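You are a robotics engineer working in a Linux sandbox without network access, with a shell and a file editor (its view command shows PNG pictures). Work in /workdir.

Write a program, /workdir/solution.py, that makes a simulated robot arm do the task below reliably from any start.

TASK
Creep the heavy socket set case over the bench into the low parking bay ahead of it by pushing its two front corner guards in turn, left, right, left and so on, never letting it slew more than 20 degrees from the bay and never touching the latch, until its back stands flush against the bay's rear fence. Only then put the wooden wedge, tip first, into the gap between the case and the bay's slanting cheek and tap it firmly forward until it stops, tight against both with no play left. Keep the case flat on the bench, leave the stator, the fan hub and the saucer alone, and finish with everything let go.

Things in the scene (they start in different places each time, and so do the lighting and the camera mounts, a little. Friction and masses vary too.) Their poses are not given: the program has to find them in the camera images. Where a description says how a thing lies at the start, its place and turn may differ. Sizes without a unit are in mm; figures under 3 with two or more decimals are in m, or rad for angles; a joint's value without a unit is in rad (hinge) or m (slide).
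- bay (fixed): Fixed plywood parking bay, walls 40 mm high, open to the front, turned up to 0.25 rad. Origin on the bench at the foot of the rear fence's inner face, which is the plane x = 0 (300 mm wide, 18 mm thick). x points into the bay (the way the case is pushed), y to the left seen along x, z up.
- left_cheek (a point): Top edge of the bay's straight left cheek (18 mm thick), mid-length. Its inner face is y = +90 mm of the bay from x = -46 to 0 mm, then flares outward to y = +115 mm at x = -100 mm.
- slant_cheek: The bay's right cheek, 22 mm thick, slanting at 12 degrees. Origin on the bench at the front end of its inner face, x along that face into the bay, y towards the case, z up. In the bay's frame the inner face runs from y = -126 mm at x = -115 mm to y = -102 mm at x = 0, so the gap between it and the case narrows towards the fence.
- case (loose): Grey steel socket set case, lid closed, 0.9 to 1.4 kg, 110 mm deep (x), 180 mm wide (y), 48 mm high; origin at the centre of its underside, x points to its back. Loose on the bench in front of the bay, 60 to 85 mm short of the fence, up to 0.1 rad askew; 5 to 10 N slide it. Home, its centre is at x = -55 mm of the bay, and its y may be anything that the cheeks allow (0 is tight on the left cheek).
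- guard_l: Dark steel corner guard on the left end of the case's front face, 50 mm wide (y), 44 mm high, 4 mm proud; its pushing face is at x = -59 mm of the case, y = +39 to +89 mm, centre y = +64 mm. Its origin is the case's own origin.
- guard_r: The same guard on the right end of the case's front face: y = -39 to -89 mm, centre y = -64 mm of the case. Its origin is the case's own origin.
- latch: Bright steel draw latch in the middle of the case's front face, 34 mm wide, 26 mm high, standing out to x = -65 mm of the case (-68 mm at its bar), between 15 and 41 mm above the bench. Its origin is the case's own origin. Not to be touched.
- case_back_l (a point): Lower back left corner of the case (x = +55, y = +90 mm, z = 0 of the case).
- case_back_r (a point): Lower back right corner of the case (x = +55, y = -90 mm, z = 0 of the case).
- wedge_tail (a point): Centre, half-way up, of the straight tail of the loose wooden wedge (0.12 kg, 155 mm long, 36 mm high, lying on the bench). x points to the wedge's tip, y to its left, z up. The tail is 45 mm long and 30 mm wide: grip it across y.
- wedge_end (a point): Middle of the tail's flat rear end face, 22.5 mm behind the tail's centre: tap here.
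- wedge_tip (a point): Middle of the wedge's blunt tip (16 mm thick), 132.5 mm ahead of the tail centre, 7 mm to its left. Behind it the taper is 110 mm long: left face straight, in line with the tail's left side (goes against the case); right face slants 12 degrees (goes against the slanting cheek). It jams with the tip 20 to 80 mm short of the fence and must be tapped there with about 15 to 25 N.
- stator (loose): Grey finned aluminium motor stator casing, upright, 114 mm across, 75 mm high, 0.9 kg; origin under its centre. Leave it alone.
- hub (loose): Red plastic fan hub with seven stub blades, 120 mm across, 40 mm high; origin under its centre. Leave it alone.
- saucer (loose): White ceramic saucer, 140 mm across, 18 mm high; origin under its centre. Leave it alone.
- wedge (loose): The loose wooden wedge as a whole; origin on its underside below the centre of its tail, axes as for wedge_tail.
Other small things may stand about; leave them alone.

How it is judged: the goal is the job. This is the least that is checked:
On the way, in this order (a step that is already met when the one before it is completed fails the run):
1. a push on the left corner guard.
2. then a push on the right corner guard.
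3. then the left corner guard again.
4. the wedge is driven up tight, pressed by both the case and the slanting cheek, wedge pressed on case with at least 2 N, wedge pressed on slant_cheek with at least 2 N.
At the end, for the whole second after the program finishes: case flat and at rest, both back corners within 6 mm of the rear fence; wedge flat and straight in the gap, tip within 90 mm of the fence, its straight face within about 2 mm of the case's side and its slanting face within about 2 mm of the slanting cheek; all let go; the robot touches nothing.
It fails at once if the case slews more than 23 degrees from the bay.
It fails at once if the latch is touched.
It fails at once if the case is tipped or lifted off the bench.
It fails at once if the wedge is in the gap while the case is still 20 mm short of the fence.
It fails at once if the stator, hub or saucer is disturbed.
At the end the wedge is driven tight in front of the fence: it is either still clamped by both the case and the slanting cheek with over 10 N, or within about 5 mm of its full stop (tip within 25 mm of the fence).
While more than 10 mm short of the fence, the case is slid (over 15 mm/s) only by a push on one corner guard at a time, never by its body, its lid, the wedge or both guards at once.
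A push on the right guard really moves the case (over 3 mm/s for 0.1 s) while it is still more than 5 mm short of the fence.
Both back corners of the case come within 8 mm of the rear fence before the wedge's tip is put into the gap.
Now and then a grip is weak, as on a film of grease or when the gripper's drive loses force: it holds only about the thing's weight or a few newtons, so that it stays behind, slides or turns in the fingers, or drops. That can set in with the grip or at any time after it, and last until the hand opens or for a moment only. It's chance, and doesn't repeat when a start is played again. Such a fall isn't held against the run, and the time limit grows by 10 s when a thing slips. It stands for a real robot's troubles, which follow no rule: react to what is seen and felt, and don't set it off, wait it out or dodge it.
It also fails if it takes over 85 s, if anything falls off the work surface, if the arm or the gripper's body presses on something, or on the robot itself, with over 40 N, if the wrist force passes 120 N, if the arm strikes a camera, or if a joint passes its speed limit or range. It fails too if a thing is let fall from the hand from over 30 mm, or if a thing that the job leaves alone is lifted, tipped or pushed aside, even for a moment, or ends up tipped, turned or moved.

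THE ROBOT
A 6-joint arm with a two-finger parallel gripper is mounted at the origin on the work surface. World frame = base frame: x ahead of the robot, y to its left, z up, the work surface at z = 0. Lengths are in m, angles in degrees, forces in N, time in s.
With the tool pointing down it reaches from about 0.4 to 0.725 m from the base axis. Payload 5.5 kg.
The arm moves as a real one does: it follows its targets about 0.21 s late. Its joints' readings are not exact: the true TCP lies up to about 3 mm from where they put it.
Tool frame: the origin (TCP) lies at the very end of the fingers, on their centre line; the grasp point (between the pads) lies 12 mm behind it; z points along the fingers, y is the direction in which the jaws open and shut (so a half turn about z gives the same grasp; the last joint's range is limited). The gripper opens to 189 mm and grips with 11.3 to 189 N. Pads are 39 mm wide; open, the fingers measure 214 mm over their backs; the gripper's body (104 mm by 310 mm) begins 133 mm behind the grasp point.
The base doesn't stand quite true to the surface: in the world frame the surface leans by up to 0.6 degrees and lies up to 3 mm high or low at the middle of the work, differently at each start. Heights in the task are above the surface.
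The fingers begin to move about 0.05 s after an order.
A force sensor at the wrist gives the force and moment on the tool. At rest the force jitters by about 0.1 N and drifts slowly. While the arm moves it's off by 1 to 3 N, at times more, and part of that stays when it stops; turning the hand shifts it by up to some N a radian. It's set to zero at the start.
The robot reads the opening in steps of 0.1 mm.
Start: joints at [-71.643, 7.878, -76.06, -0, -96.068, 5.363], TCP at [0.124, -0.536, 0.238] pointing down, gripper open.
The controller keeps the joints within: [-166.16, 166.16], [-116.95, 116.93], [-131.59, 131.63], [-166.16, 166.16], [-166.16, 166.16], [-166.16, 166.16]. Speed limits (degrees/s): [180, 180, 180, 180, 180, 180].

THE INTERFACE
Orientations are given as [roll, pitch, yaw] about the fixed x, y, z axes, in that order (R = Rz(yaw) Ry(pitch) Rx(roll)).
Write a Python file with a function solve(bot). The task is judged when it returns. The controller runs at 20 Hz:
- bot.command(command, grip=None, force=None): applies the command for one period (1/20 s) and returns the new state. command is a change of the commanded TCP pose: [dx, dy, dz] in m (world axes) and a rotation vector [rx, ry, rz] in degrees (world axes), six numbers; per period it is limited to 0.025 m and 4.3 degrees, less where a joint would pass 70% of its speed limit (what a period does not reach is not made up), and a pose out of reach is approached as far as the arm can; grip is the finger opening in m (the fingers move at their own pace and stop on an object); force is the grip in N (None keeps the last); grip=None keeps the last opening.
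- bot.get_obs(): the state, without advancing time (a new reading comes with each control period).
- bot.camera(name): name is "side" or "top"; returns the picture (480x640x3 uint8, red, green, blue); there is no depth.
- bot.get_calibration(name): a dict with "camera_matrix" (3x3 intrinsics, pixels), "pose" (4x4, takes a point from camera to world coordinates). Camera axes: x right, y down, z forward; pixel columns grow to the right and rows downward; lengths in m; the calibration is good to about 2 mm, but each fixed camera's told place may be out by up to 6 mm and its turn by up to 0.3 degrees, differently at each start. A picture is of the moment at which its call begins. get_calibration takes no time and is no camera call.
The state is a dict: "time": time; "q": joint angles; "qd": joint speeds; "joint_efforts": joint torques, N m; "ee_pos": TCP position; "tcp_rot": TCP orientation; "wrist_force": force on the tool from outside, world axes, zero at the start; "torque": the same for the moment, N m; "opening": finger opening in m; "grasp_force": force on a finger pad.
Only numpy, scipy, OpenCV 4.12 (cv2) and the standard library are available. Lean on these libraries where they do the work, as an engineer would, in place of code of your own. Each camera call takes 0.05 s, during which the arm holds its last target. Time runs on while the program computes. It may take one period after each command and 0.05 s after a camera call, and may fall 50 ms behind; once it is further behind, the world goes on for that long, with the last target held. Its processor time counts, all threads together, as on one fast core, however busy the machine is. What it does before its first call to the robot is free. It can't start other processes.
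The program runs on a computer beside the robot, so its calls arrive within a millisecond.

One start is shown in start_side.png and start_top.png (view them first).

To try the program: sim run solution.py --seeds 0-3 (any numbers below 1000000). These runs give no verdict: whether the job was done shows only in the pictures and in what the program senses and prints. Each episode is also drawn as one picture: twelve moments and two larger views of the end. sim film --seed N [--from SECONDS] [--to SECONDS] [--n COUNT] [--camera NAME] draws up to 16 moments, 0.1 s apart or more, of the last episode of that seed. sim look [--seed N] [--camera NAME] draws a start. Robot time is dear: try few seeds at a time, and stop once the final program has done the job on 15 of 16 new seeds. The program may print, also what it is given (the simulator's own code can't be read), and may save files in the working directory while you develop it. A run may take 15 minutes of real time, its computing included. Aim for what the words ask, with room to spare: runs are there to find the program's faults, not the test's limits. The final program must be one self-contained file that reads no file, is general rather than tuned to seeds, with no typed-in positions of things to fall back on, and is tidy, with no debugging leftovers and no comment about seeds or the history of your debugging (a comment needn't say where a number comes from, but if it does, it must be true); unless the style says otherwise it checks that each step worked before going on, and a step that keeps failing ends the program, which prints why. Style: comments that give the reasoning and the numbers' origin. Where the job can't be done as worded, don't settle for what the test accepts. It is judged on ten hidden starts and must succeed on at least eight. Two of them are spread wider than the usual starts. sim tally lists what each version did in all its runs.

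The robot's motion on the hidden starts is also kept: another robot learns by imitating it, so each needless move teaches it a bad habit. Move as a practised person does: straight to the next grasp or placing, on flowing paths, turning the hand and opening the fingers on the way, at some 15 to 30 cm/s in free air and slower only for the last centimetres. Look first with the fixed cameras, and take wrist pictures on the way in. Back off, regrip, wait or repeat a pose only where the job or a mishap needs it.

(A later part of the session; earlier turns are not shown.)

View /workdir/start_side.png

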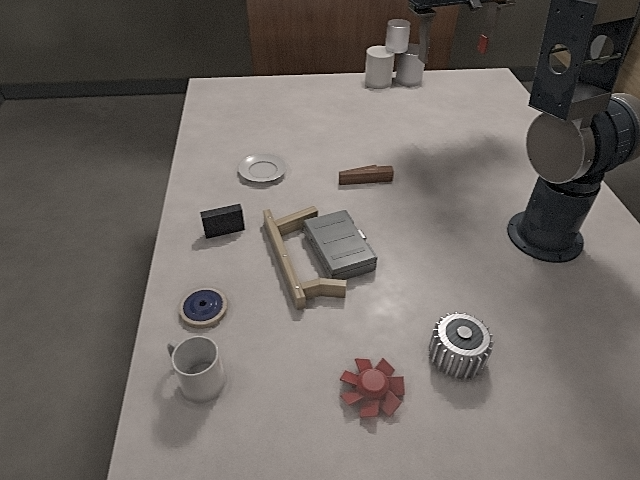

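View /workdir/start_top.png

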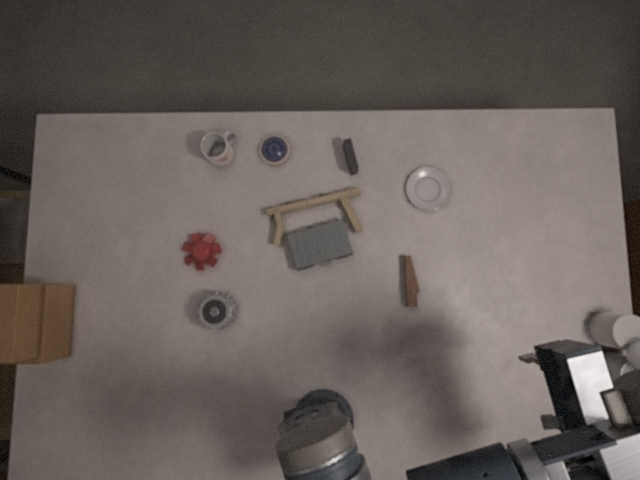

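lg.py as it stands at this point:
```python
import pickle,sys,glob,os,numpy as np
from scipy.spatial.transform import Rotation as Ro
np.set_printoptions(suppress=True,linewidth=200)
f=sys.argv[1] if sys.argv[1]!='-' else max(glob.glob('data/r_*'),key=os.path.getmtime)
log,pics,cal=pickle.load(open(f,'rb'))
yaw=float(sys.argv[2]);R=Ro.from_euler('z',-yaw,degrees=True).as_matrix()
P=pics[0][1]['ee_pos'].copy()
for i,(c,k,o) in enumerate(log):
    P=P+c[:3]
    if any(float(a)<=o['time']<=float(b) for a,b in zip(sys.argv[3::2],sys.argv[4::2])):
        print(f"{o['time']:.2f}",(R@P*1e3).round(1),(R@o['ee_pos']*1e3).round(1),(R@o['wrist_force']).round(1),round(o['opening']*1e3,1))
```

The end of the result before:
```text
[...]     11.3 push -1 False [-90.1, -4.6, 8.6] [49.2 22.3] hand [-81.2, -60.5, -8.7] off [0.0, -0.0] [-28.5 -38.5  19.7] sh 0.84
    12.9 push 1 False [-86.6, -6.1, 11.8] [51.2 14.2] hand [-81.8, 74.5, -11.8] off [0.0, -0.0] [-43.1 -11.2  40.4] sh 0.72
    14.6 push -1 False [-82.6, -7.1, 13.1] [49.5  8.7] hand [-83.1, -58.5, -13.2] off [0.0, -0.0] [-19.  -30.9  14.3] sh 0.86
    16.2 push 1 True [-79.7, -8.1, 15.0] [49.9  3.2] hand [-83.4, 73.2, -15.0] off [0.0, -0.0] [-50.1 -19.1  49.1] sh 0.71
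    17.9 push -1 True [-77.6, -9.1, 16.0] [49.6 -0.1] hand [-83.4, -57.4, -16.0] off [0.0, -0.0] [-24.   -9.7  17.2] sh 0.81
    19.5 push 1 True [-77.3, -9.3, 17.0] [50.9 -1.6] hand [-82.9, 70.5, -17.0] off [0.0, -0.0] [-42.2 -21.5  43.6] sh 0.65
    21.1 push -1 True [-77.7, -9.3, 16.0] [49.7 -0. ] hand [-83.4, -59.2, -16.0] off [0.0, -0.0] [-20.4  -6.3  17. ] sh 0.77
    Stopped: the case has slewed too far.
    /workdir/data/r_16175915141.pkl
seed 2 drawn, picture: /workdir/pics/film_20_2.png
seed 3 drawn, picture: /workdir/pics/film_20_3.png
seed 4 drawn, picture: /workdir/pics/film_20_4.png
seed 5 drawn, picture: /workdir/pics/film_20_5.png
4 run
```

```bash
cd /workdir; python3 rp.py data/r_16175915141.pkl | head -4; cp pics/z.png pics/z2.png; python3 rp.py data/r_16176079600.pkl data/r_16175846585.pkl; python3 lg.py data/r_16175915141.pkl -6.1 6.5 7.5;python3 lg.py data/r_16175846585.pkl -12 20.8 22.8
```

View /workdir/pics/z2.png

View /workdir/pics/z.png

```text
data/r_16175915141.pkl [-138.3  -10.8   -5. ]
  4.8 [-199.1   62.3   -0. ] ([-131.2, -12.5, -11.0], 0.77) ([-131.4, -13.2, -11.1], 0.78) ([-131.3, -12.8, -11.1], 0.78)
  7.5 [-173.4  -69.1   -0. ] ([-97.6, -1.1, 4.4], 0.78) ([-97.6, -1.1, 4.4], 0.78) ([-97.6, -1.1, 4.3], 0.78)
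  9.1 [-184.1   58.8    0.1] ([-96.5, -2.7, 6.9], 0.64) ([-96.4, -2.5, 6.9], 0.62) ([-96.5, -2.7, 6.9], 0.64)
data/r_16176079600.pkl [-139.1   -9.3   -3.8]
  4.4 [-201.2   62.1   -0. ] ([-126.5, 20.3, -8.1], 0.55) ([-129.6, -6.2, -8.2], 0.72) ([-129.9, -6.3, -8.4], 0.72)
  6.8 [-179.1  -66.    -0. ] ([-102.2, -2.8, 3.9], 0.98) ([-102.2, -2.8, 4.0], 0.98) ([-102.3, -2.8, 3.9], 0.98)
  9.0 [-160.7   62.3    0.1] ([-64.7, -10.3, -5.8], 0.38) ([-85.3, -7.6, -7.0], 0.78) ([-85.3, -7.6, -6.6], 0.78)
  11.2 [-138.7  -65.9    0. ] ([-59.7, -1.8, 2.1], 0.9) ([-59.7, -1.8, 2.1], 0.9) ([-59.7, -1.7, 2.1], 0.9)
  13.0 [-137.9   61.6   -0. ] ([-56.0, -2.8, -0.8], 0.98) ([-55.9, -2.7, -0.7], 0.98) ([-56.0, -2.7, -0.9], 0.98)
  16.2 [-220.3 -341.2   17.5] ([-56.0, -2.2, 0.0], 0.99) ([-56.0, -2.2, 0.0], 0.99) ([-56.0, -2.1, 0.0], 0.99)
data/r_16175846585.pkl [-123.8   -8.1   -4.5]
  4.4 [-185.1   61.8   -0. ] ([-111.2, -7.6, -14.9], 0.68) ([-111.2, -7.6, -14.8], 0.66) ([-111.4, -8.2, -14.9], 0.61)
  7.0 [-161.3  -65.5   -0. ] ([-75.4, -2.1, 2.4], 0.82) ([-75.3, -2.1, 2.5], 0.81) ([-75.3, -2.1, 2.5], 0.81)
  8.9 [-145.2   62.    -0. ] ([-59.8, -6.7, -4.2], 0.72) ([-59.6, -6.6, -4.1], 0.78) ([-59.8, -6.6, -4.2], 0.77)
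  10.7 [-143.3  -66.2    0.1] ([-54.7, -3.8, -0.2], 0.95) ([-54.7, -3.8, -0.1], 0.95) ([-54.8, -3.7, -0.2], 0.95)
  13.6 [ -80.6 -387.6   -1.1] ([-54.1, -4.0, 0.7], 0.96) ([-54.0, -4.0, 0.7], 0.96) ([-54.1, -4.0, 0.6], 0.96)
6.54 [434.2 165.4  22. ] [419.8 164.9  21.5] [-1.7 -1.4 -1.9] 0.5
6.59 [437.2 165.3  22. ] [423.  164.8  21.7] [-2.3 -1.2 -1.3] 0.5
6.64 [440.1 165.2  22. ] [426.1 164.8  21.9] [-1.9 -1.2 -1.2] 0.5
6.69 [443.1 165.1  22. ] [429.2 164.7  22. ] [-2.2 -1.1 -1.1] 0.5
6.74 [446.1 165.   22. ] [432.3 164.6  22.1] [-2.5 -2.  -1.2] 0.5
6.79 [449.1 165.   22. ] [435.3 164.5  22.2] [-2.3 -1.8 -2. ] 0.5
6.84 [452.1 164.9  22. ] [438.5 164.5  22.3] [-2.  -2.  -2.3] 0.5
6.89 [455.1 164.8  22. ] [441.9 164.6  22.3] [-1.9 -1.1 -1.9] 0.5
6.94 [458.1 164.7  22. ] [445.1 164.6  22.4] [-2.4 -1.1 -1.7] 0.5
6.99 [460.9 164.6  22. ] [448.2 164.6  22.4] [-2.1 -0.9 -2.3] 0.5
7.04 [462.1 164.5  22. ] [451.3 164.6  22.4] [-1.8 -1.  -2. ] 0.5
7.09 [462.1 164.5  22. ] [454.2 164.5  22.4] [-2.2 -1.9 -1.2] 0.5
7.14 [462.1 164.5  22. ] [456.5 163.4  22.2] [-13.8 -14.9   8.1] 0.5
7.19 [462.1 164.5  22. ] [458.3 162.6  22. ] [-15.7 -17.6  11. ] 0.5
7.24 [462.1 164.5  22. ] [459.2 162.2  21.9] [-17.5 -18.   13.1] 0.5
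7.29 [462.1 164.5  22. ] [459.7 161.8  21.9] [-18.3 -19.3  12.9] 0.5
7.34 [462.1 164.5  22. ] [460.2 161.6  21.9] [-18.1 -19.4  12.6] 0.5
7.39 [462.1 164.5  22. ] [460.4 161.5  21.9] [-19.3 -20.8  13.5] 0.5
7.44 [462.1 164.5  22. ] [460.6 161.5  21.8] [-17.7 -19.5  11.8] 0.5
7.49 [462.1 164.5  22. ] [460.7 161.4  21.8] [-19.4 -20.8  13.7] 0.5
20.84 [383.7  26.5  15.2] [380.1  23.4  15.3] [-5.1  4.6  0.2] 0.5
20.89 [384.3  26.7  15.2] [380.7  23.7  15.3] [-6.1  3.8  0.4] 0.5
20.94 [384.9  26.9  15.2] [381.2  23.9  15.2] [-5.5  2.6  0.2] 0.5
20.99 [385.5  27.   15.2] [381.7  24.1  15.2] [-5.   2.4 -0. ] 0.5
21.04 [386.1  27.1  15.2] [382.5  24.3  15.2] [-5.   3.2  0.4] 0.5
21.09 [386.7  27.3  15.2] [383.1  24.5  15.2] [-5.4  3.2  0.1] 0.5
21.14 [387.3  27.4  15.2] [383.6  24.7  15.2] [-5.9  3.3  0.2] 0.5
21.19 [387.9  27.6  15.2] [384.1  24.8  15.2] [-6.9  3.6  1.2] 0.5
21.24 [388.5  27.8  15.2] [384.4  24.9  15.2] [-15.    2.5   7.7] 0.5
21.29 [389.1  27.9  15.3] [384.5  24.9  15.1] [-28.4   0.1  24.4] 0.5
21.34 [382.5  24.9  15.3] [384.5  25.   15.1] [-30.5  -0.8  27.1] 0.5
21.39 [381.6  25.   14.9] [384.5  24.9  15.1] [-29.   -0.5  26.1] 0.5
21.44 [379.   25.   13.7] [384.5  25.   15.2] [-28.5  -2.1   4. ] 0.5
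21.49 [376.4  25.   12.5] [384.7  25.   15.8] [-20.5  -0.2  -4.7] 0.5
21.54 [375.5  25.   12.1] [384.6  25.   16.3] [-6.3  2.9 -3.5] 0.5
21.59 [375.5  25.   12.1] [384.6  24.9  16.5] [-1.4  0.2 -0.8] 0.5
21.64 [376.4  25.   12.4] [384.2  24.9  16.4] [0.8 0.4 0.7] 0.5
21.69 [378.2  25.   13. ] [382.8  24.6  15.9] [-0.5  0.   0.6] 0.5
21.74 [380.   25.   13.5] [381.4  24.3  15.2] [-1.  0. -0.] 0.5
21.79 [381.8  25.   14.1] [380.6  24.2  14.8] [-0.8  0.2 -0.7] 0.5
21.84 [383.6  25.   14.7] [380.6  24.3  14.8] [-0.3  0.  -0.4] 0.5
21.89 [384.5  25.   15. ] [380.6  24.3  14.7] [1.4 0.3 1.5] 0.5
21.94 [385.1  25.1  15. ] [380.   24.2  13.9] [ 0.1 -0.2  0.7] 0.5
21.99 [385.7  25.2  15. ] [379.4  24.1  13. ] [-0.4 -0.2 -1.2] 0.5
22.04 [386.3  25.3  15. ] [380.1  24.2  12.9] [-0.4  0.  -0.6] 0.5
22.09 [386.9  25.5  15. ] [381.4  24.4  13.3] [ 0.4 -0.2  0.1] 0.5
22.14 [387.5  25.6  15. ] [382.7  24.7  13.7] [-0.2  0.2  0.5] 0.5
22.19 [388.1  25.7  15. ] [383.9  24.9  14.2] [-0.1  0.3  0.4] 0.5
22.24 [388.7  25.8  15. ] [384.6  25.1  14.3] [-10.8  -2.4   0.8] 0.5
22.29 [389.3  25.9  15. ] [384.6  25.1  14.1] [-14.8  -2.6   4.3] 0.5
22.34 [389.9  26.   15. ] [384.7  25.1  13.9] [-17.1  -3.3   5.4] 0.5
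22.39 [382.7  25.1  15. ] [384.7  25.1  13.8] [-19.3  -3.6   6.4] 0.5
22.44 [381.6  25.1  14.7] [384.7  25.1  13.7] [-18.4  -3.8   6. ] 0.5
22.49 [378.5  25.1  13.7] [384.7  25.1  14. ] [-18.5  -3.8  -5.6] 0.5
22.54 [374.   25.1  12.2] [384.9  25.1  15. ] [-16.2  -4.   -4.5] 0.5
22.59 [371.   25.1  11.9] [384.7  25.3  15.7] [0.8 0.2 0.3] 0.5
22.64 [369.4  25.1  13.6] [383.6  25.5  16.1] [1.8 0.3 1.6] 0.5
22.69 [368.8  25.1  17.8] [381.1  25.5  15.8] [ 0.   0.1 -0.5] 0.5
22.74 [368.   25.1  24.2] [378.8  25.5  15.7] [-1.4 -0.3 -1. ] 0.5
22.79 [366.9  25.1  32.7] [377.2  25.6  16.7] [ 0.2 -0.1 -1.5] 0.5
```

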